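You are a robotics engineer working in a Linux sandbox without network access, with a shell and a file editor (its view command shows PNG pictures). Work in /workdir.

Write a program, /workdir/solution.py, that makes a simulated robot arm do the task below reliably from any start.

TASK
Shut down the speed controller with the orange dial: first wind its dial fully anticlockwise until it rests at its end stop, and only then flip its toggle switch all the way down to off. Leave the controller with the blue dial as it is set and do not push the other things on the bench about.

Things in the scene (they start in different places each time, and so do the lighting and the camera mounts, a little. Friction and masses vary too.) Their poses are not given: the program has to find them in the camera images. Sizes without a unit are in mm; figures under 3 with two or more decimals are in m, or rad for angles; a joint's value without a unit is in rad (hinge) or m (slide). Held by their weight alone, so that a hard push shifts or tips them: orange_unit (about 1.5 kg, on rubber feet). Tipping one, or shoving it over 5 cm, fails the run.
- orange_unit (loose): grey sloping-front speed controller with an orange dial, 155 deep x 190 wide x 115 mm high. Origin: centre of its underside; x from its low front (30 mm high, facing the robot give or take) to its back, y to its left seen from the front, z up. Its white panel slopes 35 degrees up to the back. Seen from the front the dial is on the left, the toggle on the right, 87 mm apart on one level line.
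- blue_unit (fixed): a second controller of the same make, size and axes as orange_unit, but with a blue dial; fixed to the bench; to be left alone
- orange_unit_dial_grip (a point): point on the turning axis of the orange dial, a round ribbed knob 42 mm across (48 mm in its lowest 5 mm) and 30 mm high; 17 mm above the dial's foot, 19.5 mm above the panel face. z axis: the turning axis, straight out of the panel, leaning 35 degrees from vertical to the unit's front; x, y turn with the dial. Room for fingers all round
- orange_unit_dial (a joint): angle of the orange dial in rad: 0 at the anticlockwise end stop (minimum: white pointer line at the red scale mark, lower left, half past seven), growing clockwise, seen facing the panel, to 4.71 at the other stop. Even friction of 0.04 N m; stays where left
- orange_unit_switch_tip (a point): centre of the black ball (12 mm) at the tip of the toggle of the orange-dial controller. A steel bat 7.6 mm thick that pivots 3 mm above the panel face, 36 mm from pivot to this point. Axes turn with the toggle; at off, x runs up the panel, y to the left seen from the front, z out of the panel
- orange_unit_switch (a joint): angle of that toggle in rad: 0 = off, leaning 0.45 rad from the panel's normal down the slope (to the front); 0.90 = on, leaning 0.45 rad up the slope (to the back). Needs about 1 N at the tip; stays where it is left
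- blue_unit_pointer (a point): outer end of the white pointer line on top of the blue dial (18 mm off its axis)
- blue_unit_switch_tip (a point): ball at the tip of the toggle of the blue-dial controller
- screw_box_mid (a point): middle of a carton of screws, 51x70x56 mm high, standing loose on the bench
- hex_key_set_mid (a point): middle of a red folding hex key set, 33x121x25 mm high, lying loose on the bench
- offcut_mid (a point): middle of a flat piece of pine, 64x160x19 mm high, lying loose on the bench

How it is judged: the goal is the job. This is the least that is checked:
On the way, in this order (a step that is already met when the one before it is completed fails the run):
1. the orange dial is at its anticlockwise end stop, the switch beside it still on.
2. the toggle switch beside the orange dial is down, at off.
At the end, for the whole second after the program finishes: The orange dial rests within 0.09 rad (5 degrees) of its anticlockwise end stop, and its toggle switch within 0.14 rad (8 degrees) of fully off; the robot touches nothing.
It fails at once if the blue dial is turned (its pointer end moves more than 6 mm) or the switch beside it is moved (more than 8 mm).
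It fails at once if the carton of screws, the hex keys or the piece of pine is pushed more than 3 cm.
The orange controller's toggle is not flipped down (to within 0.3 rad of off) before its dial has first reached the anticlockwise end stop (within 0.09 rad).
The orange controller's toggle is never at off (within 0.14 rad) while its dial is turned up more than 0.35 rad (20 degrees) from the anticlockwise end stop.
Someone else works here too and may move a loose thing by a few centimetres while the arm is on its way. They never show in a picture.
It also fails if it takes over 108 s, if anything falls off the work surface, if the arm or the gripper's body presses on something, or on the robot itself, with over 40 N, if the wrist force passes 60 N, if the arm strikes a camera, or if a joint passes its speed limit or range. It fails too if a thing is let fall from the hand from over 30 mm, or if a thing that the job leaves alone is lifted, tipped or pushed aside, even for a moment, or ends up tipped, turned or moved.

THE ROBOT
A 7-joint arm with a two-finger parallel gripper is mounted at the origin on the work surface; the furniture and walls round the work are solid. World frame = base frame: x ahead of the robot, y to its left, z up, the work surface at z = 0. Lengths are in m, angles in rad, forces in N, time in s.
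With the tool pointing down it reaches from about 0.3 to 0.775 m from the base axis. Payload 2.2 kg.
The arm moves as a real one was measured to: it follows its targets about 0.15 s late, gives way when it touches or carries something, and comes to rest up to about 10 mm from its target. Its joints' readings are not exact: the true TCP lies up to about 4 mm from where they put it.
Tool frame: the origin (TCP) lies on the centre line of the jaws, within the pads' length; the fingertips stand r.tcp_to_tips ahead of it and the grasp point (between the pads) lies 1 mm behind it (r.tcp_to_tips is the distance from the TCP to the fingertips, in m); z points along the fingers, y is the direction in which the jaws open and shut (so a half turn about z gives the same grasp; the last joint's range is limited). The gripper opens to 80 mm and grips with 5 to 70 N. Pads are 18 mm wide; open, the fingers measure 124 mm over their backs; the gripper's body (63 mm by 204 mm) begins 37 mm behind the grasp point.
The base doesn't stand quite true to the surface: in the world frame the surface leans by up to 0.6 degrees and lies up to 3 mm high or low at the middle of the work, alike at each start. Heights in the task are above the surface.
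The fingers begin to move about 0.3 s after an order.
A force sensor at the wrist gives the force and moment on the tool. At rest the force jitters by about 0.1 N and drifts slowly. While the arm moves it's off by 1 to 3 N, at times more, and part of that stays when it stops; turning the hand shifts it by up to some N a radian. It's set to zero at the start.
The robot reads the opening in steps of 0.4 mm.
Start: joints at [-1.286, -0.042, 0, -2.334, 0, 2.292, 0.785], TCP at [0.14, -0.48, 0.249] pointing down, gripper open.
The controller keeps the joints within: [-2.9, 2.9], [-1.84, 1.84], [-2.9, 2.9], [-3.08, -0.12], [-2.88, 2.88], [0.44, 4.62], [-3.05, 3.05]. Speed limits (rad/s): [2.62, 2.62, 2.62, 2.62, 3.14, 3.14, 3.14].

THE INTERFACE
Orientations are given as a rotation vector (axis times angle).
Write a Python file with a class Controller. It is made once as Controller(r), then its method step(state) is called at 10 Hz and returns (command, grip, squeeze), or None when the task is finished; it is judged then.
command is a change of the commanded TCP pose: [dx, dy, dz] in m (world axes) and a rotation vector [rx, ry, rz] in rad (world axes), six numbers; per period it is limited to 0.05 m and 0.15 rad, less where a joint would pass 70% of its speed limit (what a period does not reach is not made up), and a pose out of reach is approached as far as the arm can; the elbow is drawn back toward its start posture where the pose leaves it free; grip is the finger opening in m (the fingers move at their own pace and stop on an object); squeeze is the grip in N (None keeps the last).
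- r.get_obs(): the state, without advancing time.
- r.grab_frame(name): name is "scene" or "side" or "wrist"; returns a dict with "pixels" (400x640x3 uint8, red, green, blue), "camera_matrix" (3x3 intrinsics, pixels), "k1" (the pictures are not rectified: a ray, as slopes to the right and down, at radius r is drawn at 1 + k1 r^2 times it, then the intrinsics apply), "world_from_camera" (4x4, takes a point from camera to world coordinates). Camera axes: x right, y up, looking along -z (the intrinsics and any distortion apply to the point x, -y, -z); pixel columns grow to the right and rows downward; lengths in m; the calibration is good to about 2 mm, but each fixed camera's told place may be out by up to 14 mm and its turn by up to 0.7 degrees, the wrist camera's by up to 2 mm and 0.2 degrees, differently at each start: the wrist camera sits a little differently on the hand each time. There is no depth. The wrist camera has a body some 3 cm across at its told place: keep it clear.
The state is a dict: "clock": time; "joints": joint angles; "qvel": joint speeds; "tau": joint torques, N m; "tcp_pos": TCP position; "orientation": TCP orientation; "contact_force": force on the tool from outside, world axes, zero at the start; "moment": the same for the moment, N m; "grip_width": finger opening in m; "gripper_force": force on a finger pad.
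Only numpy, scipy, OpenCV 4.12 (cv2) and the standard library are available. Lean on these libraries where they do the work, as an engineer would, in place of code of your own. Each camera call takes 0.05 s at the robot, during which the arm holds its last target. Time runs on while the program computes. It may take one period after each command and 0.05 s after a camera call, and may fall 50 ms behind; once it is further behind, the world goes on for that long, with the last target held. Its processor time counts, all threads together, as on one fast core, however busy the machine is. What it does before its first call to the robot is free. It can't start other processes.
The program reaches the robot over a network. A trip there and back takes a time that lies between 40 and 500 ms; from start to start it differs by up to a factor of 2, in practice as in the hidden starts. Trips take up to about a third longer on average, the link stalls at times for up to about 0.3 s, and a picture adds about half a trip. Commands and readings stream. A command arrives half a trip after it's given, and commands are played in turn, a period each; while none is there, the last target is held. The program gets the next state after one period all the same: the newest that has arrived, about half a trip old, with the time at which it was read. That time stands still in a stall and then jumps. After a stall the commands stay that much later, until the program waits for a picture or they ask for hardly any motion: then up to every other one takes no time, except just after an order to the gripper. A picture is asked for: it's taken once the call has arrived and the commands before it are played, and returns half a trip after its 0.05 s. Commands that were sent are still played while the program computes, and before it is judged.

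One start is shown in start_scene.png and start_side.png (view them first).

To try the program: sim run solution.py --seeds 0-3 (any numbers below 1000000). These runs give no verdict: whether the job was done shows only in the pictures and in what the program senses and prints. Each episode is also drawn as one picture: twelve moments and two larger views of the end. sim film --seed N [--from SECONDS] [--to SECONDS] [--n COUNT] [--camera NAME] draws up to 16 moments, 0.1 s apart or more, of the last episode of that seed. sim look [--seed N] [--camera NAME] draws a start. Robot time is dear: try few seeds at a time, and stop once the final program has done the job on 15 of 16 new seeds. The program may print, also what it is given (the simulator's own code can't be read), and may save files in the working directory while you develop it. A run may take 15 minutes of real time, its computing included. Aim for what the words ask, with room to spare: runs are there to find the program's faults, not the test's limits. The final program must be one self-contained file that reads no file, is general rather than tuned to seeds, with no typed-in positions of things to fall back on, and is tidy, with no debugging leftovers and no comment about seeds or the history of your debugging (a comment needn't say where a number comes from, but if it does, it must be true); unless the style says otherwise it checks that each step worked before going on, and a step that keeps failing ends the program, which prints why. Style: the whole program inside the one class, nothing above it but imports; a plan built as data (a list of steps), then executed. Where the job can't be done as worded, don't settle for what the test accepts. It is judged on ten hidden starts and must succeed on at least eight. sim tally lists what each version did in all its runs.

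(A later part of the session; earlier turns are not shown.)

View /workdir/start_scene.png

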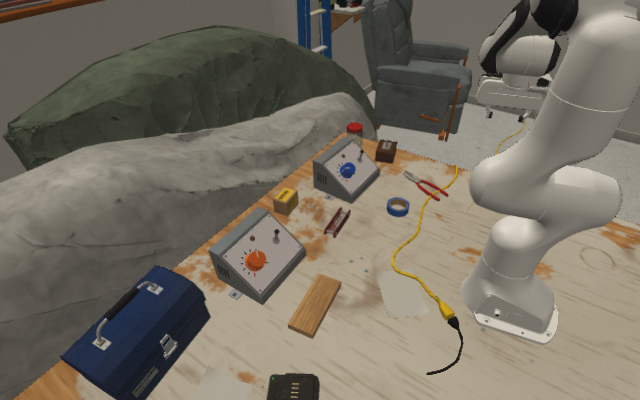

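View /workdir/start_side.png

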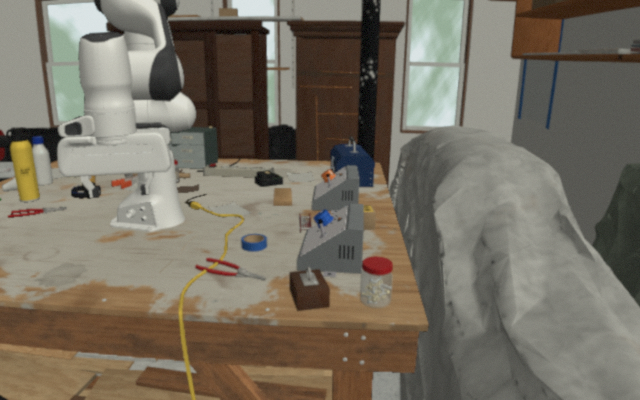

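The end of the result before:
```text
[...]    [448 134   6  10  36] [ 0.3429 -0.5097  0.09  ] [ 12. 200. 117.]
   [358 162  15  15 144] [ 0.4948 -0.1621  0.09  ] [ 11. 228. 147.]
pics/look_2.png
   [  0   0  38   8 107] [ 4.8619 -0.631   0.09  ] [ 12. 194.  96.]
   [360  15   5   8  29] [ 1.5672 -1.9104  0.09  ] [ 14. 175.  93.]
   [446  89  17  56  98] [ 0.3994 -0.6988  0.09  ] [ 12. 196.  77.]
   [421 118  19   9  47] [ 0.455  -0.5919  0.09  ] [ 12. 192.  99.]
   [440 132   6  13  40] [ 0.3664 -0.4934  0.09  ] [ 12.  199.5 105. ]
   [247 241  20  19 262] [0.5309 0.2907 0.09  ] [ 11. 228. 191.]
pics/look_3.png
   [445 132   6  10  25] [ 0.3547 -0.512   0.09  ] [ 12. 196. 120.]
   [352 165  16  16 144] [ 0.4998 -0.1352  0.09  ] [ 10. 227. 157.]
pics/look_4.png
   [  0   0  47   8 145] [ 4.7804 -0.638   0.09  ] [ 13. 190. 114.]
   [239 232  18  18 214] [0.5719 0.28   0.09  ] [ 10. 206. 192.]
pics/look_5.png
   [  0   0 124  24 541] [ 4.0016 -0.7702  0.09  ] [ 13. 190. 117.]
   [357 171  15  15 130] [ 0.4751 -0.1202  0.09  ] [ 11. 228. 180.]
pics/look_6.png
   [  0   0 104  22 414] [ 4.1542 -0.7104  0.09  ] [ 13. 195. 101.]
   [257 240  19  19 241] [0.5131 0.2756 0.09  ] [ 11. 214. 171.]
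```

```bash
cd /workdir; cat > p1.py <<'E'
import numpy as np, pickle, time, cv2
from scipy.spatial.transform import Rotation as R
class Controller:
    def __init__(s,r):
        s.r=r; np.set_printoptions(precision=4,suppress=True,linewidth=200)
        s.st=r.get_obs(); s.p=s.st['tcp_pos'].copy(); s.R=R.from_rotvec(s.st['orientation']); s.g=s.run(); s.out=[]; s.log=[]
    def step(s,st):
        s.st=st; s.log.append((st,s.p.copy(),s.R.as_rotvec()))
        return next(s.g,None)
    def cmd(s,p,Rn):
        c=np.r_[p-s.p,(Rn*s.R.inv()).as_rotvec()]; s.p=p.copy(); s.R=Rn
        return c,0.08,None
    def move(s,p,Rn,v=0.25,w=0.8):
        p0,R0=s.p.copy(),s.R; rv=(Rn*R0.inv()).as_rotvec()
        n=int(max(np.linalg.norm(p-p0)/v,np.linalg.norm(rv)/w)*15)+3
        for i in range(1,n+1):
            u=i/n;u=u*u*(3-2*u)
            yield s.cmd(p0+(p-p0)*u,R.from_rotvec(rv*u)*R0)
        for i in range(10): yield s.cmd(s.p,s.R)
        print('%.1f'%s.st['clock'],'err',s.st['tcp_pos']-s.p,(R.from_rotvec(s.st['orientation'])*s.R.inv()).as_rotvec(),s.st['joints'],s.st['contact_force'],s.st['moment'])
    def snap(s,n='wrist'):
        f=s.r.grab_frame(n); f['obs']=s.r.get_obs(); f['name']=n; s.out.append(f); return f
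    def run(s):
        f=s.snap('scene')
        h=cv2.cvtColor(f['pixels'],cv2.COLOR_RGB2HSV)
        n,l,st,c=cv2.connectedComponentsWithStats(cv2.inRange(h,(4,170,70),(16,255,255)))
        best=None
        for i in range(1,n):
            x=cv2.undistortPoints(c[i].reshape(1,1,2),f['camera_matrix'],np.array([f['k1'],0,0,0]))[0,0]
            d=f['world_from_camera'][:3,:3]@[x[0],-x[1],-1];p=f['world_from_camera'][:3,3]
            q=p+d*(0.09-p[2])/d[2]
            if .3<q[0]<.8 and abs(q[1])<.45 and (best is None or st[i,4]>best[0]): best=(st[i,4],q)
        q=best[1]; print(q)
        def tool(yaw): return R.from_euler('z',yaw)*R.from_euler('y',-np.radians(35))*R.from_euler('x',np.pi)
        yield from s.move(np.array([.38,-.25,.3]),R.from_euler('z',-.5)*R.from_euler('x',np.pi))
        T=tool(0)
        for off,rot in [((0,0.04,-.16),0),((0,0.04,-.10),0),((-.03,0,-.07),0),((0,0,-.07),1.2),((0,0,-.07),-1.2),((-.06,0.04,-.12),0)]:
            yield from s.move(q+T.apply(off),T*R.from_euler('z',rot))
            s.snap()
        s.snap('scene');s.snap('side')
        pickle.dump((s.out,s.log),open('d/p1_%d.pkl'%int(time.time()*10),'wb'))
E
sim run p1.py --seeds 1-2; cat > a1.py <<'E'
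import cv2,numpy as np,pickle,glob
for k,fn in enumerate(sorted(glob.glob('d/p1*'))):
    o,log=pickle.load(open(fn,'rb'))
    im=[f['pixels'][...,::-1] for f in o[1:]]
    cv2.imwrite(f'm{k}.png',np.vstack([np.hstack(im[i:i+2]) for i in range(0,8,2)]))
E
python3 a1.py
```

View /workdir/m0.png

View /workdir/m1.png

```text
seed 1: ran (27.92 s)
  peaks (forces smoothed over 0.04 s; joint_speed as a share of its limit): {'wrist_N': 1.14, 'joint_speed': 0.52}
  printed:
    [ 0.4948 -0.1621  0.09  ]
    3.6 err [-0.0007 -0.0018 -0.0016] [-0.02   -0.0091 -0.0136] [-0.7925 -0.2575  0.2039 -2.4308  0.0494  2.1965  0.6758] [ 0.4023  1.1957 -0.4483] [0.0675 0.0358 0.0269]
    6.3 err [-0.0033  0.0029 -0.0002] [0.0199 0.0018 0.0091] [ 0.048  -0.25   -0.4363 -2.7504  1.1748  2.9857 -0.753 ] [-0.3718  1.8351  0.852 ] [-0.0119  0.8934  0.0152]
    8.4 err [-0.0037  0.     -0.0025] [-0.0027  0.0189 -0.002 ] [ 0.0203  0.0309 -0.3568 -2.5627  1.6625  2.9497 -1.1549] [-0.6377  2.1024  0.6251] [0.016  0.8728 0.0189]
    10.6 err [-0.0045  0.0007  0.0006] [0.0022 0.013  0.0015] [-0.0455  0.106  -0.2204 -2.5505  2.0779  2.9472 -1.5082] [-0.4949  1.8373  0.7285] [0.0202 0.8766 0.0211]
    14.6 err [-0.0023  0.0026 -0.0001] [ 0.0093 -0.0148  0.0123] [-0.0977  0.106  -0.1461 -2.5048  2.0009  2.9561 -0.2166] [-1.1718  0.1153  0.5459] [-0.0103  0.8917 -0.0145]
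    20.9 err [-0.0015  0.0012  0.0013] [ 0.023  -0.0106 -0.0107] [-0.0367  0.106  -0.2065 -2.5048  1.9776  2.9561 -2.5623] [-1.439   2.5667 -0.1447] [-0.0249  0.9308  0.0394]
    24.9 err [ 0.0004 -0.0036 -0.0058] [-0.0187  0.0196 -0.0038] [-0.2737 -0.0197 -0.1349 -2.6659  1.8642  2.9277 -1.438 ] [-0.312   2.0414  0.723 ] [0.0409 0.8655 0.021 ]
seed 2: ran (30.82 s)
  peaks (forces smoothed over 0.04 s; joint_speed as a share of its limit): {'wrist_N': 0.93, 'joint_speed': 0.57}
  printed:
    [0.4949 0.2703 0.09  ]
    3.7 err [-0.0008 -0.002  -0.0018] [-0.0205 -0.0084 -0.014 ] [-0.7963 -0.2571  0.2073 -2.4305  0.0493  2.1966  0.6758] [-0.0583  0.5056  0.375 ] [ 0.0609  0.0466 -0.0053]
    7.9 err [-0.0042 -0.0045 -0.0024] [-0.0184  0.0174 -0.002 ] [-0.532  -0.4209  1.1855 -2.8165  0.0174  3.1115  1.4773] [-0.6245  0.3696  0.3019] [ 0.0498  0.8882 -0.0134]
    10.2 err [-0.0029 -0.0057 -0.0016] [-0.0222  0.0131 -0.0057] [-1.1574 -0.4021  1.7124 -2.7235 -0.1984  3.2676  1.6528] [-0.3134  0.6227  0.3615] [ 0.0573  0.8878 -0.0211]
    12.5 err [-0.006  -0.0049  0.0012] [-0.0087  0.0268 -0.0065] [-1.3356 -0.4919  1.9765 -2.656  -0.2459  3.3016  1.829 ] [-0.3582  0.2769  0.2448] [ 0.0374  0.8745 -0.0124]
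    16.6 err [-0.0021 -0.0045  0.0001] [-0.011  -0.0113  0.0047] [-1.3862 -0.4919  2.0238 -2.6091 -0.0327  3.3016  2.8046] [-0.597   0.3901  0.4685] [ 0.0245  0.8837 -0.0118]
    23.1 err [ 0.0016 -0.0028  0.0007] [ 0.0077 -0.0047 -0.0021] [-1.4374 -0.4919  1.9345 -2.5466 -0.6984  3.2937  0.9726] [-1.0956  0.6457  0.0359] [-0.0175  0.9168 -0.0046]
    27.4 err [ 0.0018 -0.0042 -0.0026] [-0.0246  0.0108 -0.0048] [-0.9511 -0.4555  1.6627 -2.8591 -0.0573  3.3252  1.6614] [-0.6409  0.6919  0.4233] [ 0.0566  0.8925 -0.0243]
seed 1 drawn, picture: /workdir/pics/film_3_1.png
seed 2 drawn, picture: /workdir/pics/film_3_2.png
2 run
```

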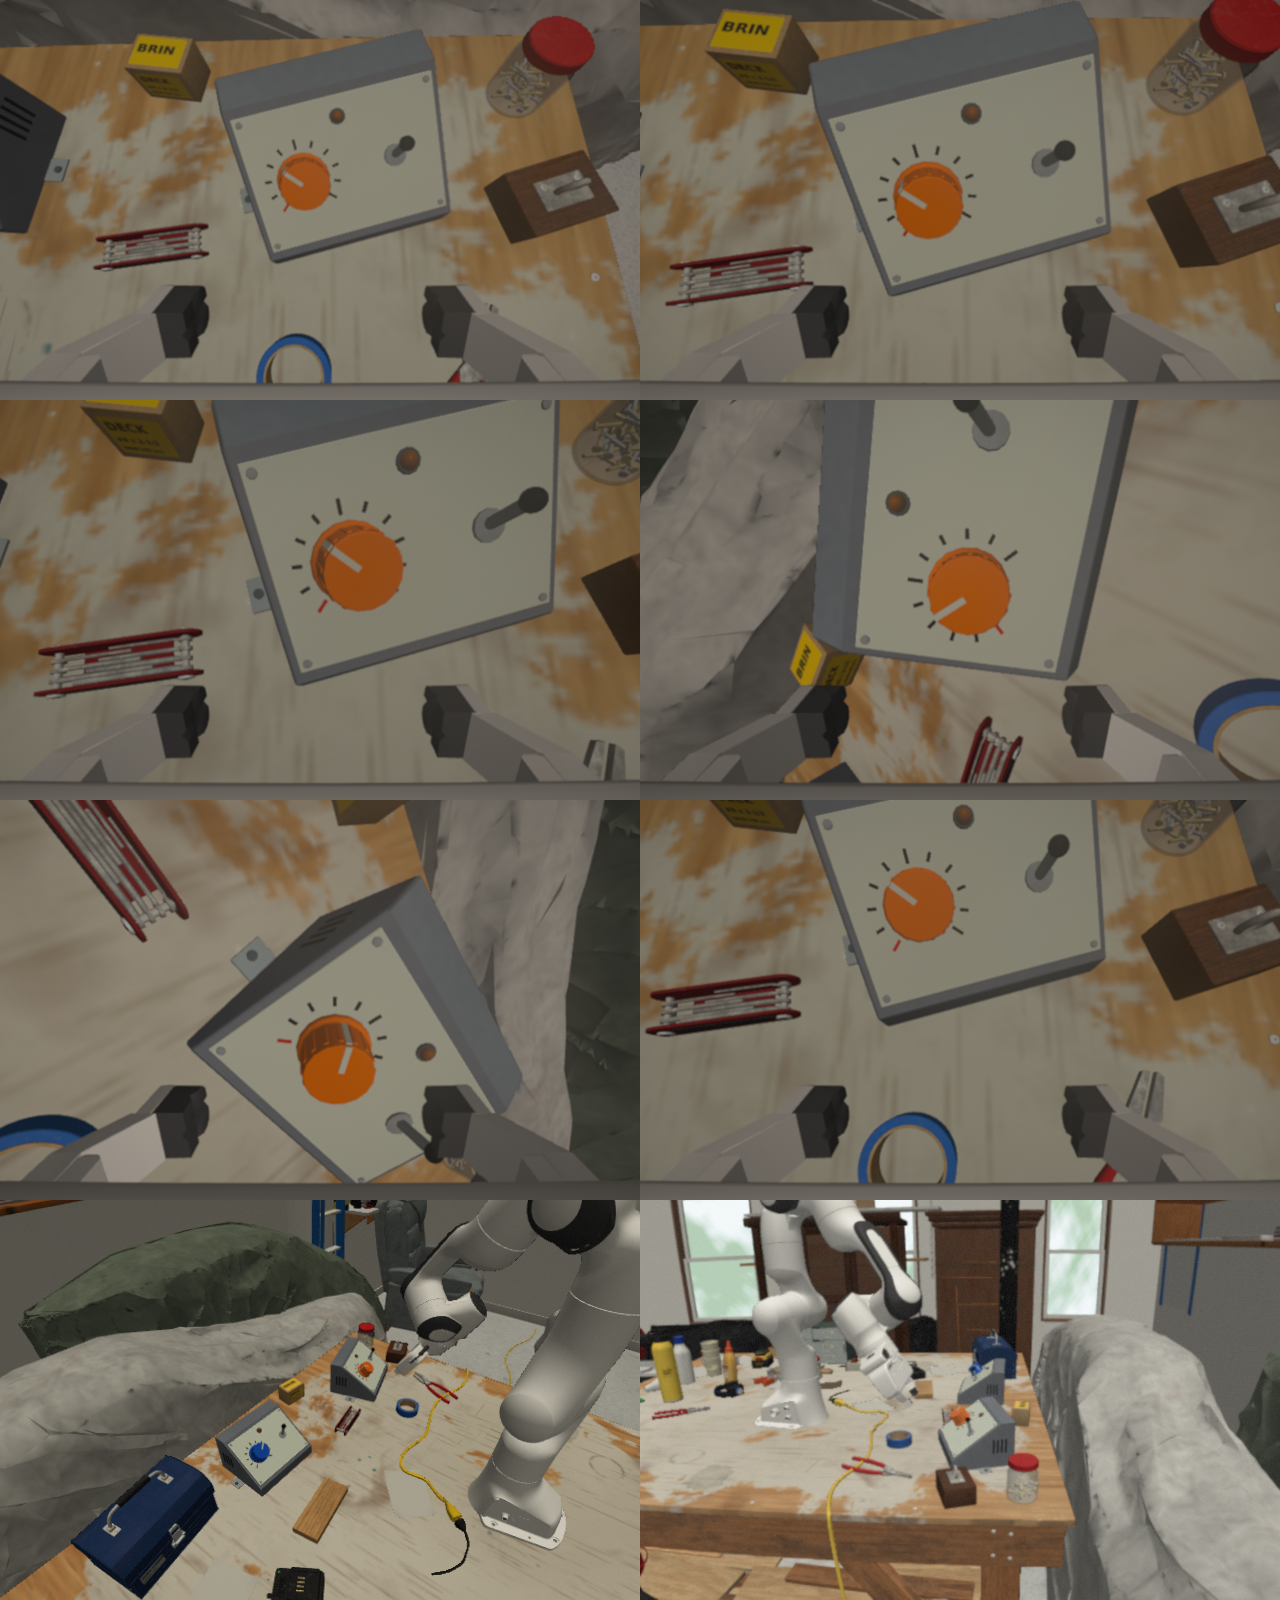

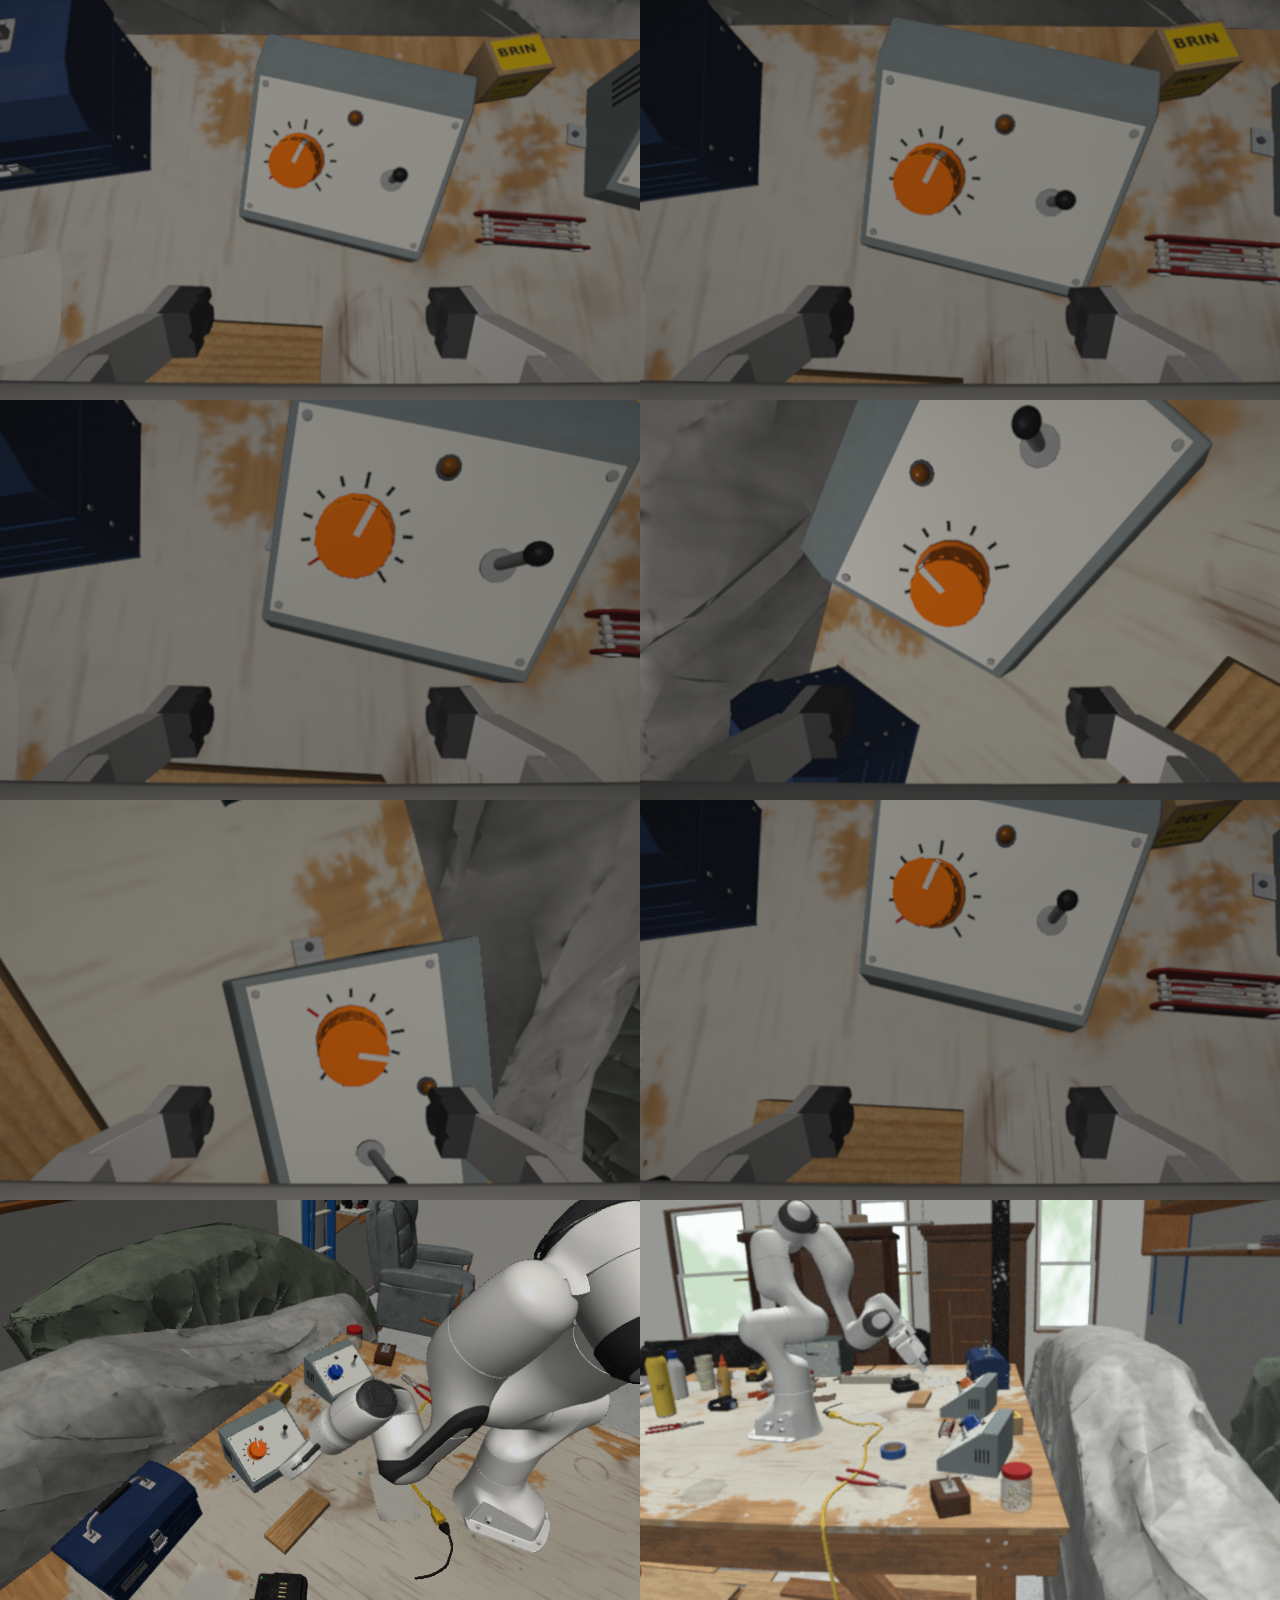

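```bash
cd /workdir; cat > a2.py <<'E'
import cv2,numpy as np,pickle,glob
from scipy.spatial.transform import Rotation as R
from scipy.optimize import least_squares
np.set_printoptions(precision=4,suppress=True,linewidth=200)
D=[pickle.load(open(fn,'rb')) for fn in sorted(glob.glob('d/p1*'))]
def proj(f,P):
    T=f['world_from_camera'];c=(P-T[:3,3])@T[:3,:3]
    x=np.stack([c[...,0]/-c[...,2],c[...,1]/c[...,2]],-1);x=x*(1+f['k1']*(x**2).sum(-1,keepdims=True))
    K=f['camera_matrix'];return x*K[0,0]+K[:2,2]
def tri(o,pts):
    s=least_squares(lambda p:np.concatenate([proj(o[i],p)-np.array(u) for i,u in pts.items()]),[.5,0,.08]);return s.x,np.abs(s.fun).max()
A={'lamp':{1:(337,116),2:(331,113),3:(408,60),4:(258,102),5:(426,252),6:(323,16)},
'sTL':{1:(238,125),2:(200,127),3:(251,73),4:(225,239),5:(377,141)},
'sBL':{1:(277,246),2:(256,279),3:(307,264),4:(409,264),5:(221,251),6:(248,206)},
'sBR':{1:(440,202),2:(459,220),3:(543,202),6:(454,143)},
'sTR':{1:(426,78),2:(446,65),3:(546,4)},
'base':{1:(395,154),2:(405,163),3:(488,125),4:(351,30),6:(399,76)},
'ball':{1:(407,143),2:(424,150),3:(533,99),6:(418,45)},
'top':{1:(305,184),2:(289,205),3:(364,173),4:(327,195),5:(339,273),6:(279,105)}}
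B={'lamp':{1:(355,118),2:(364,124),3:(448,67),4:(281,72),5:(427,286),6:(365,35)},
'sTL':{1:(264,82),2:(250,80),3:(307,14),4:(206,177)},
'sBL':{1:(250,205),2:(233,230),3:(278,205),4:(350,261),5:(255,194),6:(232,159)},
'sBR':{1:(413,245),2:(435,282),3:(520,262),4:(537,45),6:(437,207)},
'sTR':{1:(455,125),2:(494,133),3:(612,76),6:(496,42)},
'base':{1:(392,180),2:(410,202),3:(497,166),4:(399,45),6:(411,120)},
'ball':{1:(400,174),2:(425,200),3:(538,153),4:(386,22),6:(427,100)},
'top':{1:(293,164),2:(283,186),3:(353,139),4:(306,193),5:(353,253),6:(283,91)}}
for k,((o,log),S) in enumerate(zip(D,(A,B))):
    P={n:tri(o,p) for n,p in S.items()}
    y=P['sTL'][0]+P['sBL'][0]-P['sTR'][0]-P['sBR'][0];yaw=np.arctan2(-y[0],y[1])
    Rp=(R.from_euler('z',yaw)*R.from_euler('y',-np.radians(35))).as_matrix()
    c=np.mean([P[n][0] for n in('sTL','sTR','sBL','sBR')],0);print('c',c,yaw)
    for n in P: print(n,P[n][0],(P[n][0]-c)@Rp*1000,P[n][1])
    gx,gy=np.meshgrid(np.arange(.09,-.09,-.00025),np.arange(.11,-.11,-.00025),indexing='ij')
    W=c+gx[...,None]*Rp[:,0]+gy[...,None]*Rp[:,1]
    uv=proj(o[2],W).astype('f');cv2.imwrite(f'r{k}.png',cv2.remap(o[2]['pixels'][...,::-1],uv[...,0],uv[...,1],cv2.INTER_CUBIC))
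cv2.imwrite('m.png',np.hstack([cv2.imread('r0.png'),cv2.imread('r1.png')]))
import os
o,log=D[1]
for st,p,r in log[30:130:2]: print('%.2f'%st['clock'],p,st['tcp_pos']-p,st['contact_force'],st['moment'])
E
python3 a2.py
```

View /workdir/m.png

```text
c [ 0.5147 -0.219   0.0798] 0.2701319818900874
lamp [ 0.5509 -0.2091  0.1072] [46.4323 -0.1177  0.8891] 2.0037908915945195
sTL [ 0.5385 -0.1268  0.1122] [57.5069 82.5189 -0.7344] 1.7901788210185714
sBL [ 0.4471 -0.1529  0.0443] [-59.2667  81.726   -1.7788] 6.489103922923306
sBR [ 0.4903 -0.3108  0.049 ] [-56.9993 -82.0037   2.375 ] 2.9758071220882414
sTR [ 0.583  -0.2854  0.1136] [ 58.759  -82.2412   0.1382] 0.3652035062640948
base [ 0.5276 -0.2626  0.0807] [  1.1764 -45.5033   0.2993] 1.5971897078528343
ball [ 0.5201 -0.2637  0.1166] [ 15.5491 -44.5542  34.0446] 0.9824644036095549
top [ 0.489  -0.183   0.1031] [ 0.9827 41.5589 27.8081] 3.0821314551043315
c [0.511  0.2032 0.0755] -0.24447380202279226
lamp [0.5462 0.195  0.1032] [45.4645  0.6472  1.9588] 2.2022028118567505
sTL [0.5765 0.2721 0.1078] [56.9266 82.7081 -0.4431] 1.56812950003291
sBL [0.4854 0.294  0.0419] [-57.6769  81.9612  -0.6283] 1.8309418099937034
sBR [0.4448 0.1357 0.0445] [-57.0357 -81.434    2.0854] 1.3181275329822029
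sTR [0.5374 0.1108 0.1078] [ 57.7859 -83.2353  -1.014 ] 0.6217285195984914
base [0.4996 0.1602 0.076 ] [ -0.2295 -44.3949   0.8412] 1.516811284601772
ball [0.4911 0.1631 0.1122] [ 13.1476 -43.7373  35.602 ] 1.7338615976444771
top [0.5049 0.2479 0.0995] [ 0.0258 41.9093 29.2538] 1.7178850520851938
3.36 [ 0.38 -0.25  0.3 ] [-0.0004 -0.0017 -0.0023] [0.2455 0.4411 0.2916] [0.0798 0.0208 0.0019]
3.61 [ 0.38 -0.25  0.3 ] [-0.0009 -0.0024 -0.0019] [-0.1747  0.1186  0.3117] [0.0508 0.0425 0.0022]
3.83 [ 0.3801 -0.2486  0.2998] [-0.0006 -0.0031 -0.0014] [0.0391 0.3961 0.3452] [ 0.0493  0.0415 -0.0057]
4.03 [ 0.3806 -0.2381  0.298 ] [-0.001  -0.0132  0.0006] [ 0.0366  0.2115 -0.0506] [0.0522 0.0473 0.001 ]
4.23 [ 0.3815 -0.2185  0.2948] [-0.0018 -0.0325  0.0041] [-0.3647  0.2803  0.3294] [0.0486 0.0496 0.0032]
4.43 [ 0.3828 -0.1911  0.2903] [-0.002  -0.0581  0.0087] [-0.1878  0.0194  0.2897] [ 0.0132  0.0559 -0.0103]
4.63 [ 0.3845 -0.1574  0.2848] [-0.0012 -0.0817  0.0102] [-0.124  -0.009   0.9914] [ 0.0038  0.0226 -0.0111]
4.73 [ 0.3863 -0.1187  0.2784] [-0.0026 -0.1115  0.0135] [ 1.2629 -0.3865  1.2497] [ 0.0001  0.0267 -0.0038]
4.98 [ 0.3883 -0.0766  0.2715] [-0.0029 -0.1217  0.0156] [-0.4565 -0.6623 -2.4818] [-0.0007  0.0606  0.0015]
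5.23 [ 0.3905 -0.0323  0.2642] [-0.0032 -0.1241  0.0162] [ 0.4834  0.7459 -0.7966] [ 0.028   0.1426 -0.0068]
5.38 [0.3926 0.0126 0.2568] [-0.004  -0.1433  0.0192] [-0.5576  1.4769 -0.8373] [ 0.0185  0.1845 -0.0147]
5.60 [0.3948 0.0569 0.2496] [-0.0036 -0.1393  0.0182] [-0.6124  2.472   1.03  ] [0.0684 0.2714 0.0002]
5.83 [0.3968 0.0991 0.2426] [-0.0041 -0.1293  0.0168] [0.4881 1.5412 0.2706] [ 0.0718  0.3783 -0.0047]
6.00 [0.3986 0.1377 0.2363] [-0.0049 -0.1301  0.0171] [-0.4912 -0.1382 -0.293 ] [ 0.0913  0.4548 -0.0067]
6.22 [0.4003 0.1714 0.2307] [-0.0069 -0.1148  0.0172] [-0.627   0.6995  0.0928] [ 0.0997  0.5608 -0.001 ]
6.43 [0.4016 0.1988 0.2262] [-0.009  -0.0996  0.0175] [ 0.63    0.5942 -0.3567] [ 0.0606  0.6388 -0.0232]
6.62 [0.4025 0.2185 0.223 ] [-0.012  -0.0809  0.0135] [-1.1284 -0.6566 -0.2384] [0.0936 0.7511 0.0055]
6.82 [0.403  0.2289 0.2213] [-0.0119 -0.0606  0.0098] [2.0984 1.623  1.0452] [ 0.071   0.7883 -0.0049]
7.03 [0.4031 0.2303 0.2211] [-0.0092 -0.0337  0.005 ] [-0.2526  1.6769  0.1712] [ 0.0716  0.8385 -0.0018]
7.18 [0.4031 0.2303 0.2211] [-0.0076 -0.0192  0.0021] [0.0201 0.8215 0.424 ] [0.0716 0.8542 0.006 ]
7.33 [0.4031 0.2303 0.2211] [-0.0063 -0.0098 -0.0002] [-1.0715  0.9127  0.064 ] [0.0753 0.8732 0.0051]
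7.62 [0.4031 0.2303 0.2211] [-0.0039 -0.0053 -0.0018] [-0.1203  0.2941  0.3943] [ 0.041   0.8695 -0.019 ]
7.83 [0.4031 0.2303 0.2211] [-0.004  -0.0049 -0.0022] [-0.4549  0.1309  0.1146] [ 0.0452  0.8849 -0.0188]
8.68 [0.4056 0.2303 0.2174] [-0.0063 -0.0047  0.0012] [-0.1425  0.7975  0.2748] [ 0.0493  0.8906 -0.0166]
8.93 [0.4203 0.2303 0.1965] [-0.021  -0.0047  0.0221] [-0.0646  0.6684  0.2843] [ 0.0539  0.8874 -0.0159]
9.14 [0.435  0.2303 0.1756] [-0.0357 -0.0047  0.043 ] [-0.1115  0.6021  0.1858] [ 0.0577  0.8938 -0.0147]
9.32 [0.4375 0.2303 0.1719] [-0.0359 -0.0063  0.0433] [0.0913 0.7604 0.934 ] [ 0.0529  0.8741 -0.0171]
9.51 [0.4375 0.2303 0.1719] [-0.026  -0.008   0.0253] [-1.2946 -0.7114 -0.4204] [ 0.0715  0.9164 -0.0199]
9.72 [0.4375 0.2303 0.1719] [-0.0089 -0.0092  0.0042] [ 0.5573 -0.3078 -0.5388] [ 0.0586  0.8971 -0.0138]
9.88 [0.4375 0.2303 0.1719] [-0.003  -0.0084 -0.0008] [-0.1464  0.5828 -0.2673] [ 0.0563  0.8769 -0.028 ]
10.07 [0.4375 0.2303 0.1719] [-0.0026 -0.0061 -0.0014] [-0.5556  0.4838  0.6116] [ 0.0719  0.8931 -0.0061]
10.99 [0.437  0.2333 0.1688] [-0.0029 -0.0078  0.0008] [0.134  0.5334 0.1765] [ 0.059   0.8913 -0.0156]
11.18 [0.4338 0.2503 0.151 ] [ 0.0003 -0.0248  0.0186] [-0.3007  0.4852  0.2156] [ 0.0588  0.888  -0.0189]
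11.41 [0.4307 0.2674 0.1332] [ 0.0033 -0.0416  0.0363] [-0.0166  0.217   0.7404] [ 0.022   0.8566 -0.0252]
11.60 [0.4301 0.2703 0.1301] [-0.0008 -0.0342  0.0325] [-0.4429 -0.0562  0.3624] [-0.0095  0.8454 -0.0438]
11.82 [0.4301 0.2703 0.1301] [-0.0074 -0.0146  0.0173] [0.0049 0.2315 1.1726] [ 0.0279  0.8638 -0.0037]
11.97 [0.4301 0.2703 0.1301] [-0.0091 -0.0054  0.0064] [0.0155 1.6553 0.4509] [0.0704 0.9109 0.0215]
12.20 [0.4301 0.2703 0.1301] [-0.0064 -0.0053  0.0015] [-0.1276  0.4354  0.3045] [ 0.0222  0.8667 -0.0216]
12.38 [0.4301 0.2703 0.1301] [-0.0059 -0.0051  0.0013] [-0.2087  0.8737  0.179 ] [ 0.0352  0.8697 -0.0095]
13.22 [0.4303 0.2703 0.1302] [-0.0065 -0.0041  0.0002] [-0.3619  0.6715  0.3322] [ 0.0324  0.8676 -0.0204]
13.43 [0.4311 0.2703 0.1308] [-0.0074 -0.0041 -0.0005] [-0.3425  0.5632  0.3604] [ 0.0344  0.8745 -0.0166]
13.62 [0.4327 0.2703 0.1319] [-0.009  -0.0041 -0.0016] [-0.3304  0.4306  0.4735] [ 0.0389  0.8654 -0.0151]
13.83 [0.4348 0.2703 0.1334] [-0.0106 -0.0041 -0.0028] [-0.3578  0.4285  0.5495] [ 0.0292  0.8804 -0.0098]
14.03 [0.4374 0.2703 0.1352] [-0.0119 -0.0042 -0.0039] [-0.6527  0.5002  0.1002] [ 0.0315  0.8733 -0.0146]
14.15 [0.4402 0.2703 0.1372] [-0.0137 -0.0044 -0.0053] [0.137  0.6532 0.4873] [ 0.0353  0.8593 -0.0108]
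14.38 [0.4432 0.2703 0.1393] [-0.014  -0.0049 -0.0057] [ 0.187   0.2515 -0.6497] [ 0.0254  0.8809 -0.0117]
14.62 [0.4461 0.2703 0.1413] [-0.013  -0.0054 -0.0049] [-0.6679  1.1933  0.7797] [ 0.0366  0.8808 -0.0122]
14.83 [0.4488 0.2703 0.1432] [-0.0123 -0.0052 -0.005 ] [-0.65    0.7722  0.4108] [ 0.0444  0.8814 -0.0168]
15.02 [0.4512 0.2703 0.1448] [-0.0115 -0.0052 -0.0049] [-0.9363 -0.1784  0.6872] [ 0.0409  0.8834 -0.0146]
15.14 [0.453  0.2703 0.1462] [-0.0112 -0.0052 -0.0051] [0.0414 0.6791 0.8995] [ 0.0427  0.892  -0.0168]
```

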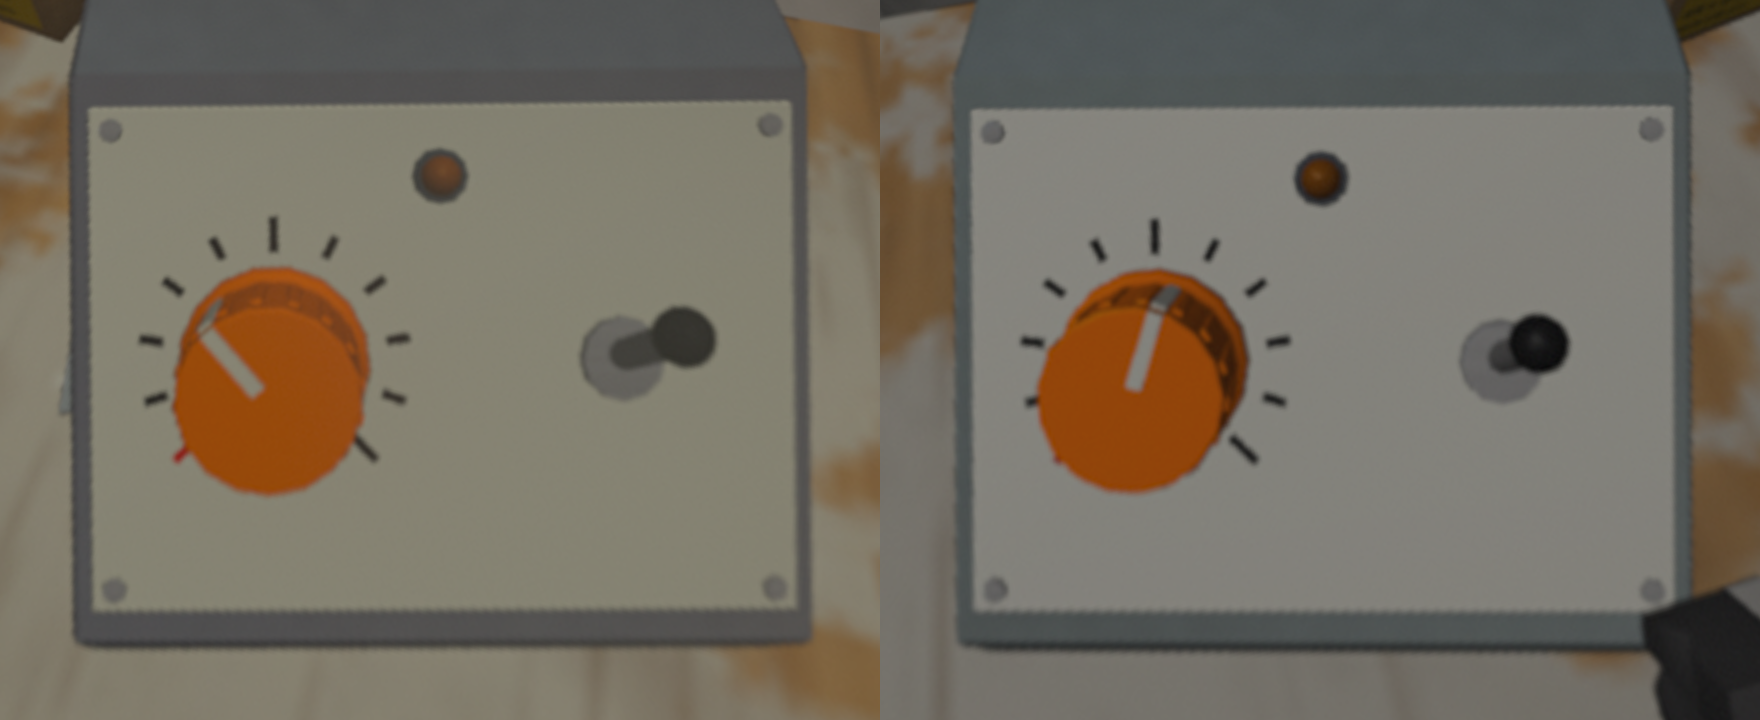

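```bash
cd /workdir; cat > ik.py <<'E'
import numpy as np,pickle,glob
from scipy.spatial.transform import Rotation as R
np.set_printoptions(precision=2,suppress=True,linewidth=200)
DH=[(0,.333,0),(0,0,-np.pi/2),(0,.316,np.pi/2),(.0825,0,np.pi/2),(-.0825,.384,-np.pi/2),(0,0,np.pi/2),(.088,0,np.pi/2)]
q0=np.array([-1.286,-0.042,0,-2.334,0,2.292,0.785])
lo=np.array([-2.9,-1.84,-2.9,-3.08,-2.88,.44,-3.05]);hi=np.array([2.9,1.84,2.9,-.12,2.88,4.62,3.05])
def fk(q):
    T=np.eye(4);Z=[];O=[]
    for (a,d,al),t in zip(DH,q):
        ca,sa,c,s=np.cos(al),np.sin(al),np.cos(t),np.sin(t)
        T=T@np.array([[c,-s,0,a],[s*ca,c*ca,-sa,-d*sa],[s*sa,c*sa,ca,d*ca],[0,0,0,1]]);Z.append(T[:3,2]);O.append(T[:3,3])
    p=T[:3,3]+T[:3,2]*.2104;Rm=T[:3,:3]@R.from_euler('z',-np.pi/4).as_matrix()
    Z=np.array(Z);return p,Rm,np.vstack([np.cross(Z,p-np.array(O)).T,Z.T])
def ik(q,p,Rm,k,w=np.ones(7)):
    for it in range(4):
        pp,RR,J=fk(q);e=np.r_[p-pp,R.from_matrix(Rm@RR.T).as_rotvec()]
        Ji=J.T@np.linalg.inv(J@J.T+1e-5*np.eye(6))
        q=np.clip(q+Ji@e+(np.eye(7)-Ji@J)@(w*(q0-q))*k/4,lo,hi)
    return q
if __name__=='__main__':
  D=[pickle.load(open(fn,'rb')) for fn in sorted(glob.glob('d/p1*'))]
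  st=D[0][1][-1][0];print(fk(st['joints'])[0]*1000,st['tcp_pos']*1000)
  for w in (np.ones(7),np.array([1,1,1,1,1,1,0.]),np.array([1,1,1,1,0,0,0.]),np.array([0,0,1,0,0,0,0.])):
   for k in (0,.01,.03,.1,.2,.5,1):
    E=[]
    for o,log in D:
        q=q0.copy();Q=[]
        for st,p,r in log: q=ik(q,p,R.from_rotvec(r).as_matrix(),k,w);Q.append(q)
        Q=np.array(Q);M=np.array([l[0]['joints'] for l in log]);E.append(np.sqrt(((Q[:-4]-M[4:])**2).mean()))
    print(w,k,np.array(E))
E
python3 ik.py
```

```text
[ 376.75 -205.73  148.79] [ 377.2  -205.74  148.13]
[1. 1. 1. 1. 1. 1. 1.] 0 [0.1  0.31]
[1. 1. 1. 1. 1. 1. 1.] 0.01 [0.17 0.26]
[1. 1. 1. 1. 1. 1. 1.] 0.03 [0.21 0.23]
[1. 1. 1. 1. 1. 1. 1.] 0.1 [0.23 0.23]
[1. 1. 1. 1. 1. 1. 1.] 0.2 [0.25 0.24]
[1. 1. 1. 1. 1. 1. 1.] 0.5 [0.26 0.24]
[1. 1. 1. 1. 1. 1. 1.] 1 [0.26 0.66]
[1. 1. 1. 1. 1. 1. 0.] 0 [0.1  0.31]
[1. 1. 1. 1. 1. 1. 0.] 0.01 [0.2  0.18]
[1. 1. 1. 1. 1. 1. 0.] 0.03 [0.26 0.1 ]
[1. 1. 1. 1. 1. 1. 0.] 0.1 [0.29 0.09]
[1. 1. 1. 1. 1. 1. 0.] 0.2 [0.3  0.11]
[1. 1. 1. 1. 1. 1. 0.] 0.5 [0.3  0.13]
[1. 1. 1. 1. 1. 1. 0.] 1 [0.3  0.14]
[1. 1. 1. 1. 0. 0. 0.] 0 [0.1  0.31]
[1. 1. 1. 1. 0. 0. 0.] 0.01 [0.23 0.23]
[1. 1. 1. 1. 0. 0. 0.] 0.03 [0.3  0.17]
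[1. 1. 1. 1. 0. 0. 0.] 0.1 [0.34 0.18]
[1. 1. 1. 1. 0. 0. 0.] 0.2 [0.35 0.23]
[1. 1. 1. 1. 0. 0. 0.] 0.5 [0.35 0.78]
[1. 1. 1. 1. 0. 0. 0.] 1 [0.35 0.74]
[0. 0. 1. 0. 0. 0. 0.] 0 [0.1  0.31]
[0. 0. 1. 0. 0. 0. 0.] 0.01 [0.09 0.2 ]
[0. 0. 1. 0. 0. 0. 0.] 0.03 [0.08 0.14]
[0. 0. 1. 0. 0. 0. 0.] 0.1 [0.09 0.19]
[0. 0. 1. 0. 0. 0. 0.] 0.2 [0.11 0.93]
[0. 0. 1. 0. 0. 0. 0.] 0.5 [0.12 0.99]
[0. 0. 1. 0. 0. 0. 0.] 1 [0.13 1.  ]
```

```bash
cd /workdir; cat > a3.py <<'E'
from ik import *
D=[pickle.load(open(fn,'rb')) for fn in sorted(glob.glob('d/p1*'))]
for o,log in D:
    M=np.array([l[0]['joints'] for l in log])
    for i in range(0,len(M)-6,6):
        J=fk(M[i+3])[2];n=np.linalg.svd(J)[2][-1];n*=np.sign(n[2]) 
        print(i,M[i],'n',n,'dn %.3f'%(n@(M[i+6]-M[i])),'pull %.2f'%(n@(q0-M[i+3])), 'sv %.3f'%np.linalg.svd(J)[1][-1])
E
python3 a3.py
```

```text
0 [-1.29 -0.04  0.   -2.34  0.    2.29  0.79] n [-0.71 -0.    0.71 -0.    0.04  0.   -0.03] dn 0.001 pull -0.00 sv 0.219
6 [-1.29 -0.04  0.   -2.34  0.    2.29  0.79] n [-0.71 -0.    0.7  -0.    0.05  0.   -0.04] dn -0.007 pull -0.00 sv 0.220
12 [-1.21 -0.11  0.07 -2.4  -0.    2.29  0.78] n [-0.7  -0.01  0.69  0.    0.15 -0.   -0.12] dn -0.034 pull 0.02 sv 0.222
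18 [-1.05 -0.23  0.17 -2.46  0.03  2.24  0.73] n [-0.69 -0.04  0.67  0.    0.22 -0.01 -0.17] dn -0.060 pull 0.06 sv 0.217
24 [-0.88 -0.26  0.23 -2.45  0.05  2.21  0.69] n [-0.69 -0.04  0.67  0.    0.22 -0.01 -0.17] dn -0.051 pull 0.12 sv 0.216
30 [-0.81 -0.26  0.22 -2.43  0.05  2.2   0.68] n [-0.69 -0.04  0.67  0.    0.22 -0.01 -0.17] dn -0.057 pull 0.17 sv 0.217
36 [-0.77 -0.26  0.18 -2.43  0.05  2.2   0.68] n [-0.69 -0.03  0.67  0.    0.21 -0.01 -0.17] dn -0.056 pull 0.22 sv 0.220
42 [-0.71 -0.26  0.14 -2.47  0.06  2.27  0.61] n [-0.66 -0.01  0.67  0.01  0.28 -0.03 -0.2 ] dn -0.064 pull 0.25 sv 0.223
48 [-0.51 -0.27 -0.   -2.7   0.36  2.72  0.18] n [-0.58  0.05  0.63  0.05  0.41 -0.11 -0.29] dn -0.043 pull 0.23 sv 0.087
54 [ 0.   -0.26 -0.4  -2.77  1.09  2.98 -0.65] n [-0.64  0.09  0.65  0.05  0.29 -0.16 -0.2 ] dn -0.010 pull 0.64 sv 0.057
60 [ 0.05 -0.25 -0.44 -2.75  1.17  2.99 -0.75] n [-0.65  0.09  0.65  0.05  0.28 -0.16 -0.19] dn 0.049 pull 0.66 sv 0.057
66 [ 0.05 -0.22 -0.43 -2.73  1.28  2.99 -0.84] n [-0.71  0.04  0.7   0.    0.05 -0.07 -0.01] dn 0.037 pull 1.23 sv 0.068
72 [ 0.07  0.03 -0.4  -2.57  1.66  2.95 -1.15] n [-0.71 -0.01  0.71  0.   -0.01  0.02 -0.  ] dn 0.156 pull 1.18 sv 0.080
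78 [-0.04  0.03 -0.3  -2.56  1.66  2.95 -1.16] n [-0.71 -0.01  0.71  0.   -0.    0.02 -0.01] dn 0.042 pull 1.07 sv 0.081
84 [-0.05  0.06 -0.24 -2.56  1.91  2.95 -1.36] n [-0.71 -0.01  0.7   0.02  0.04  0.06 -0.09] dn 0.035 pull 0.71 sv 0.090
90 [-0.05  0.11 -0.22 -2.55  2.08  2.95 -1.51] n [-0.7  -0.01  0.7   0.02  0.04  0.06 -0.09] dn 0.000 pull 0.70 sv 0.090
96 [-0.05  0.11 -0.22 -2.55  2.08  2.95 -1.51] n [-0.7  -0.01  0.7   0.02  0.04  0.06 -0.09] dn -0.003 pull 0.70 sv 0.090
102 [-0.05  0.11 -0.22 -2.54  2.08  2.95 -1.42] n [-0.7  -0.01  0.7   0.02  0.04  0.06 -0.09] dn 0.002 pull 0.70 sv 0.091
108 [-0.07  0.11 -0.19 -2.53  2.08  2.95 -1.04] n [-0.7  -0.01  0.7   0.02  0.04  0.06 -0.08] dn -0.006 pull 0.72 sv 0.090
114 [-0.09  0.11 -0.16 -2.51  2.04  2.95 -0.58] n [-0.7  -0.01  0.7   0.02  0.03  0.06 -0.08] dn -0.010 pull 0.75 sv 0.088
120 [-0.1   0.11 -0.15 -2.51  2.    2.96 -0.26] n [-0.7  -0.01  0.7   0.02  0.03  0.06 -0.08] dn -0.003 pull 0.76 sv 0.087
126 [-0.1   0.11 -0.15 -2.5   2.    2.96 -0.22] n [-0.7  -0.01  0.7   0.02  0.03  0.06 -0.08] dn -0.000 pull 0.76 sv 0.087
132 [-0.1   0.11 -0.15 -2.5   2.    2.96 -0.22] n [-0.7  -0.01  0.7   0.02  0.03  0.06 -0.07] dn 0.005 pull 0.76 sv 0.087
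138 [-0.1   0.11 -0.15 -2.5   1.99  2.96 -0.29] n [-0.7  -0.01  0.7   0.02  0.03  0.06 -0.07] dn 0.014 pull 0.75 sv 0.087
144 [-0.09  0.11 -0.15 -2.5   1.99  2.96 -0.55] n [-0.7  -0.01  0.7   0.02  0.03  0.06 -0.07] dn 0.000 pull 0.75 sv 0.087
150 [-0.08  0.11 -0.17 -2.5   1.99  2.96 -0.88] n [-0.7  -0.01  0.7   0.02  0.03  0.06 -0.07] dn 0.008 pull 0.74 sv 0.087
156 [-0.06  0.11 -0.19 -2.5   1.99  2.96 -1.38] n [-0.7  -0.01  0.7   0.02  0.03  0.06 -0.07] dn 0.012 pull 0.73 sv 0.088
162 [-0.05  0.11 -0.2  -2.5   1.99  2.96 -1.77] n [-0.7  -0.01  0.7   0.02  0.03  0.06 -0.07] dn 0.019 pull 0.72 sv 0.088
168 [-0.04  0.11 -0.21 -2.5   1.98  2.96 -2.18] n [-0.7  -0.01  0.7   0.02  0.03  0.06 -0.07] dn 0.018 pull 0.70 sv 0.088
174 [-0.04  0.11 -0.21 -2.5   1.98  2.96 -2.44] n [-0.7  -0.01  0.7   0.02  0.03  0.06 -0.07] dn 0.008 pull 0.69 sv 0.087
180 [-0.04  0.11 -0.21 -2.5   1.98  2.96 -2.55] n [-0.7  -0.01  0.7   0.02  0.03  0.06 -0.07] dn 0.001 pull 0.69 sv 0.087
186 [-0.04  0.11 -0.21 -2.5   1.98  2.96 -2.56] n [-0.7  -0.01  0.7   0.02  0.03  0.06 -0.07] dn 0.001 pull 0.69 sv 0.087
192 [-0.04  0.11 -0.21 -2.5   1.98  2.96 -2.56] n [-0.7  -0.01  0.7   0.02  0.03  0.06 -0.07] dn 0.010 pull 0.68 sv 0.087
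198 [-0.08  0.1  -0.21 -2.53  1.97  2.96 -2.33] n [-0.71 -0.01  0.7   0.01  0.02  0.05 -0.05] dn 0.028 pull 0.76 sv 0.085
204 [-0.14  0.05 -0.2  -2.59  1.93  2.96 -1.94] n [-0.71 -0.    0.71  0.    0.    0.01 -0.01] dn 0.050 pull 0.88 sv 0.082
210 [-0.2  -0.   -0.19 -2.65  1.88  2.94 -1.57] n [-0.71  0.    0.71 -0.   -0.   -0.01  0.01] dn 0.056 pull 0.90 sv 0.082
0 [-1.29 -0.04  0.   -2.34 -0.    2.29  0.79] n [-0.71 -0.    0.71 -0.    0.04  0.   -0.03] dn 0.000 pull -0.00 sv 0.219
6 [-1.29 -0.04  0.   -2.34 -0.    2.29  0.79] n [-0.71 -0.    0.7  -0.    0.04  0.   -0.03] dn -0.005 pull -0.00 sv 0.220
12 [-1.22 -0.1   0.06 -2.39 -0.    2.29  0.78] n [-0.7  -0.01  0.69  0.    0.15 -0.   -0.12] dn -0.032 pull 0.02 sv 0.222
18 [-1.06 -0.22  0.16 -2.46  0.03  2.25  0.73] n [-0.69 -0.03  0.67  0.    0.21 -0.01 -0.16] dn -0.051 pull 0.05 sv 0.218
24 [-0.91 -0.26  0.22 -2.46  0.05  2.22  0.7 ] n [-0.69 -0.04  0.67  0.    0.22 -0.01 -0.17] dn -0.052 pull 0.12 sv 0.216
30 [-0.82 -0.26  0.23 -2.43  0.05  2.2   0.68] n [-0.69 -0.04  0.67  0.    0.22 -0.01 -0.17] dn -0.060 pull 0.16 sv 0.217
36 [-0.77 -0.26  0.19 -2.43  0.05  2.2   0.68] n [-0.69 -0.03  0.67  0.    0.21 -0.01 -0.17] dn -0.052 pull 0.22 sv 0.220
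42 [-0.72 -0.26  0.16 -2.44  0.05  2.2   0.68] n [-0.68 -0.03  0.66  0.    0.25 -0.01 -0.19] dn -0.081 pull 0.27 sv 0.221
48 [-0.57 -0.38  0.18 -2.61  0.11  2.31  0.7 ] n [-0.6  -0.05  0.62  0.01  0.4  -0.04 -0.3 ] dn -0.079 pull 0.26 sv 0.203
54 [-0.33 -0.5   0.29 -2.82  0.21  2.56  0.82] n [-0.45 -0.08  0.55  0.02  0.57 -0.06 -0.4 ] dn -0.015 pull 0.18 sv 0.161
60 [-0.18 -0.5   0.55 -2.91  0.25  2.85  1.05] n [-0.25 -0.09  0.41  0.03  0.71 -0.04 -0.5 ] dn -0.001 pull 0.01 sv 0.102
66 [-0.37 -0.42  0.98 -2.86  0.14  3.06  1.33] n [-0.11 -0.08  0.29  0.01  0.76 -0.01 -0.56] dn -0.065 pull 0.02 sv 0.076
72 [-0.53 -0.42  1.19 -2.82  0.05  3.11  1.45] n [-0.08 -0.07  0.25  0.    0.77 -0.   -0.57] dn -0.131 pull 0.11 sv 0.073
78 [-0.54 -0.42  1.17 -2.82 -0.05  3.11  1.53] n [-0.07 -0.07  0.25 -0.01  0.77  0.01 -0.57] dn -0.025 pull 0.20 sv 0.071
84 [-0.78 -0.4   1.39 -2.79 -0.13  3.18  1.59] n [ 0.02  0.01  0.15 -0.03  0.77  0.01 -0.62] dn -0.044 pull 0.39 sv 0.072
90 [-1.16 -0.4   1.71 -2.72 -0.19  3.27  1.65] n [ 0.02  0.01  0.15 -0.03  0.77  0.01 -0.62] dn -0.041 pull 0.45 sv 0.073
96 [-1.16 -0.4   1.71 -2.72 -0.22  3.27  1.68] n [ 0.02  0.01  0.15 -0.04  0.76  0.01 -0.62] dn -0.040 pull 0.47 sv 0.078
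102 [-1.32 -0.46  1.96 -2.67 -0.23  3.29  1.79] n [-0.    0.03  0.16 -0.04  0.76  0.   -0.63] dn -0.079 pull 0.50 sv 0.102
108 [-1.34 -0.49  1.98 -2.65 -0.28  3.3   1.86] n [ 0.    0.03  0.16 -0.04  0.76  0.   -0.63] dn -0.013 pull 0.57 sv 0.102
114 [-1.34 -0.49  1.98 -2.65 -0.28  3.3   1.88] n [ 0.    0.03  0.16 -0.04  0.76  0.   -0.63] dn -0.080 pull 0.62 sv 0.103
120 [-1.35 -0.49  1.98 -2.65 -0.27  3.3   2.02] n [-0.    0.02  0.16 -0.03  0.76  0.   -0.63] dn -0.082 pull 0.69 sv 0.102
126 [-1.36 -0.49  2.   -2.63 -0.14  3.3   2.3 ] n [-0.01  0.02  0.17 -0.02  0.75  0.   -0.63] dn -0.117 pull 0.76 sv 0.102
132 [-1.38 -0.49  2.02 -2.62 -0.04  3.3   2.61] n [-0.02  0.02  0.18 -0.    0.75  0.   -0.63] dn -0.101 pull 0.88 sv 0.103
138 [-1.39 -0.49  2.02 -2.61 -0.03  3.3   2.79] n [-0.02  0.02  0.18 -0.    0.75  0.   -0.63] dn -0.052 pull 0.94 sv 0.103
144 [-1.39 -0.49  2.02 -2.61 -0.06  3.3   2.83] n [-0.02  0.02  0.17 -0.01  0.75  0.   -0.63] dn -0.013 pull 0.99 sv 0.103
150 [-1.39 -0.49  2.02 -2.61 -0.08  3.3   2.83] n [-0.01  0.02  0.17 -0.02  0.75  0.   -0.63] dn -0.064 pull 1.06 sv 0.105
156 [-1.4  -0.49  2.   -2.6  -0.2   3.3   2.78] n [ 0.01  0.02  0.15 -0.04  0.75  0.01 -0.64] dn -0.023 pull 1.13 sv 0.106
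162 [-1.4  -0.49  1.97 -2.59 -0.37  3.3   2.6 ] n [ 0.02  0.02  0.13 -0.07  0.75  0.01 -0.64] dn 0.032 pull 1.17 sv 0.107
168 [-1.41 -0.49  1.95 -2.58 -0.51  3.3   2.39] n [ 0.04  0.01  0.1  -0.09  0.75  0.01 -0.65] dn 0.101 pull 1.17 sv 0.109
174 [-1.42 -0.49  1.94 -2.56 -0.66  3.3   2.06] n [ 0.06  0.01  0.07 -0.11  0.75  0.02 -0.65] dn 0.148 pull 1.08 sv 0.110
180 [-1.43 -0.49  1.93 -2.55 -0.75  3.29  1.72] n [ 0.07 -0.    0.05 -0.12  0.74  0.03 -0.65] dn 0.187 pull 0.94 sv 0.111
186 [-1.44 -0.49  1.93 -2.54 -0.79  3.29  1.38] n [ 0.07 -0.    0.05 -0.12  0.74  0.03 -0.65] dn 0.157 pull 0.76 sv 0.111
192 [-1.44 -0.49  1.93 -2.54 -0.79  3.29  1.14] n [ 0.07 -0.    0.05 -0.12  0.74  0.03 -0.65] dn 0.143 pull 0.62 sv 0.111
198 [-1.44 -0.49  1.93 -2.54 -0.73  3.29  1.  ] n [ 0.05  0.01  0.09 -0.1   0.75  0.02 -0.65] dn 0.159 pull 0.33 sv 0.110
204 [-1.43 -0.49  1.95 -2.56 -0.61  3.29  0.89] n [ 0.05  0.01  0.09 -0.09  0.75  0.02 -0.65] dn 0.050 pull 0.30 sv 0.110
210 [-1.42 -0.49  1.95 -2.57 -0.55  3.29  0.89] n [ 0.03  0.01  0.12 -0.07  0.75  0.01 -0.64] dn 0.063 pull 0.18 sv 0.105
216 [-1.28 -0.48  1.87 -2.67 -0.33  3.29  1.05] n [ 0.01  0.03  0.16 -0.04  0.76  0.   -0.63] dn -0.042 pull 0.12 sv 0.090
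222 [-1.12 -0.46  1.78 -2.77 -0.15  3.31  1.33] n [-0.01  0.05  0.19 -0.01  0.76 -0.   -0.61] dn -0.086 pull 0.15 sv 0.077
228 [-0.99 -0.46  1.7  -2.84 -0.05  3.32  1.56] n [-0.01  0.06  0.2  -0.01  0.77 -0.   -0.61] dn -0.061 pull 0.25 sv 0.071
```

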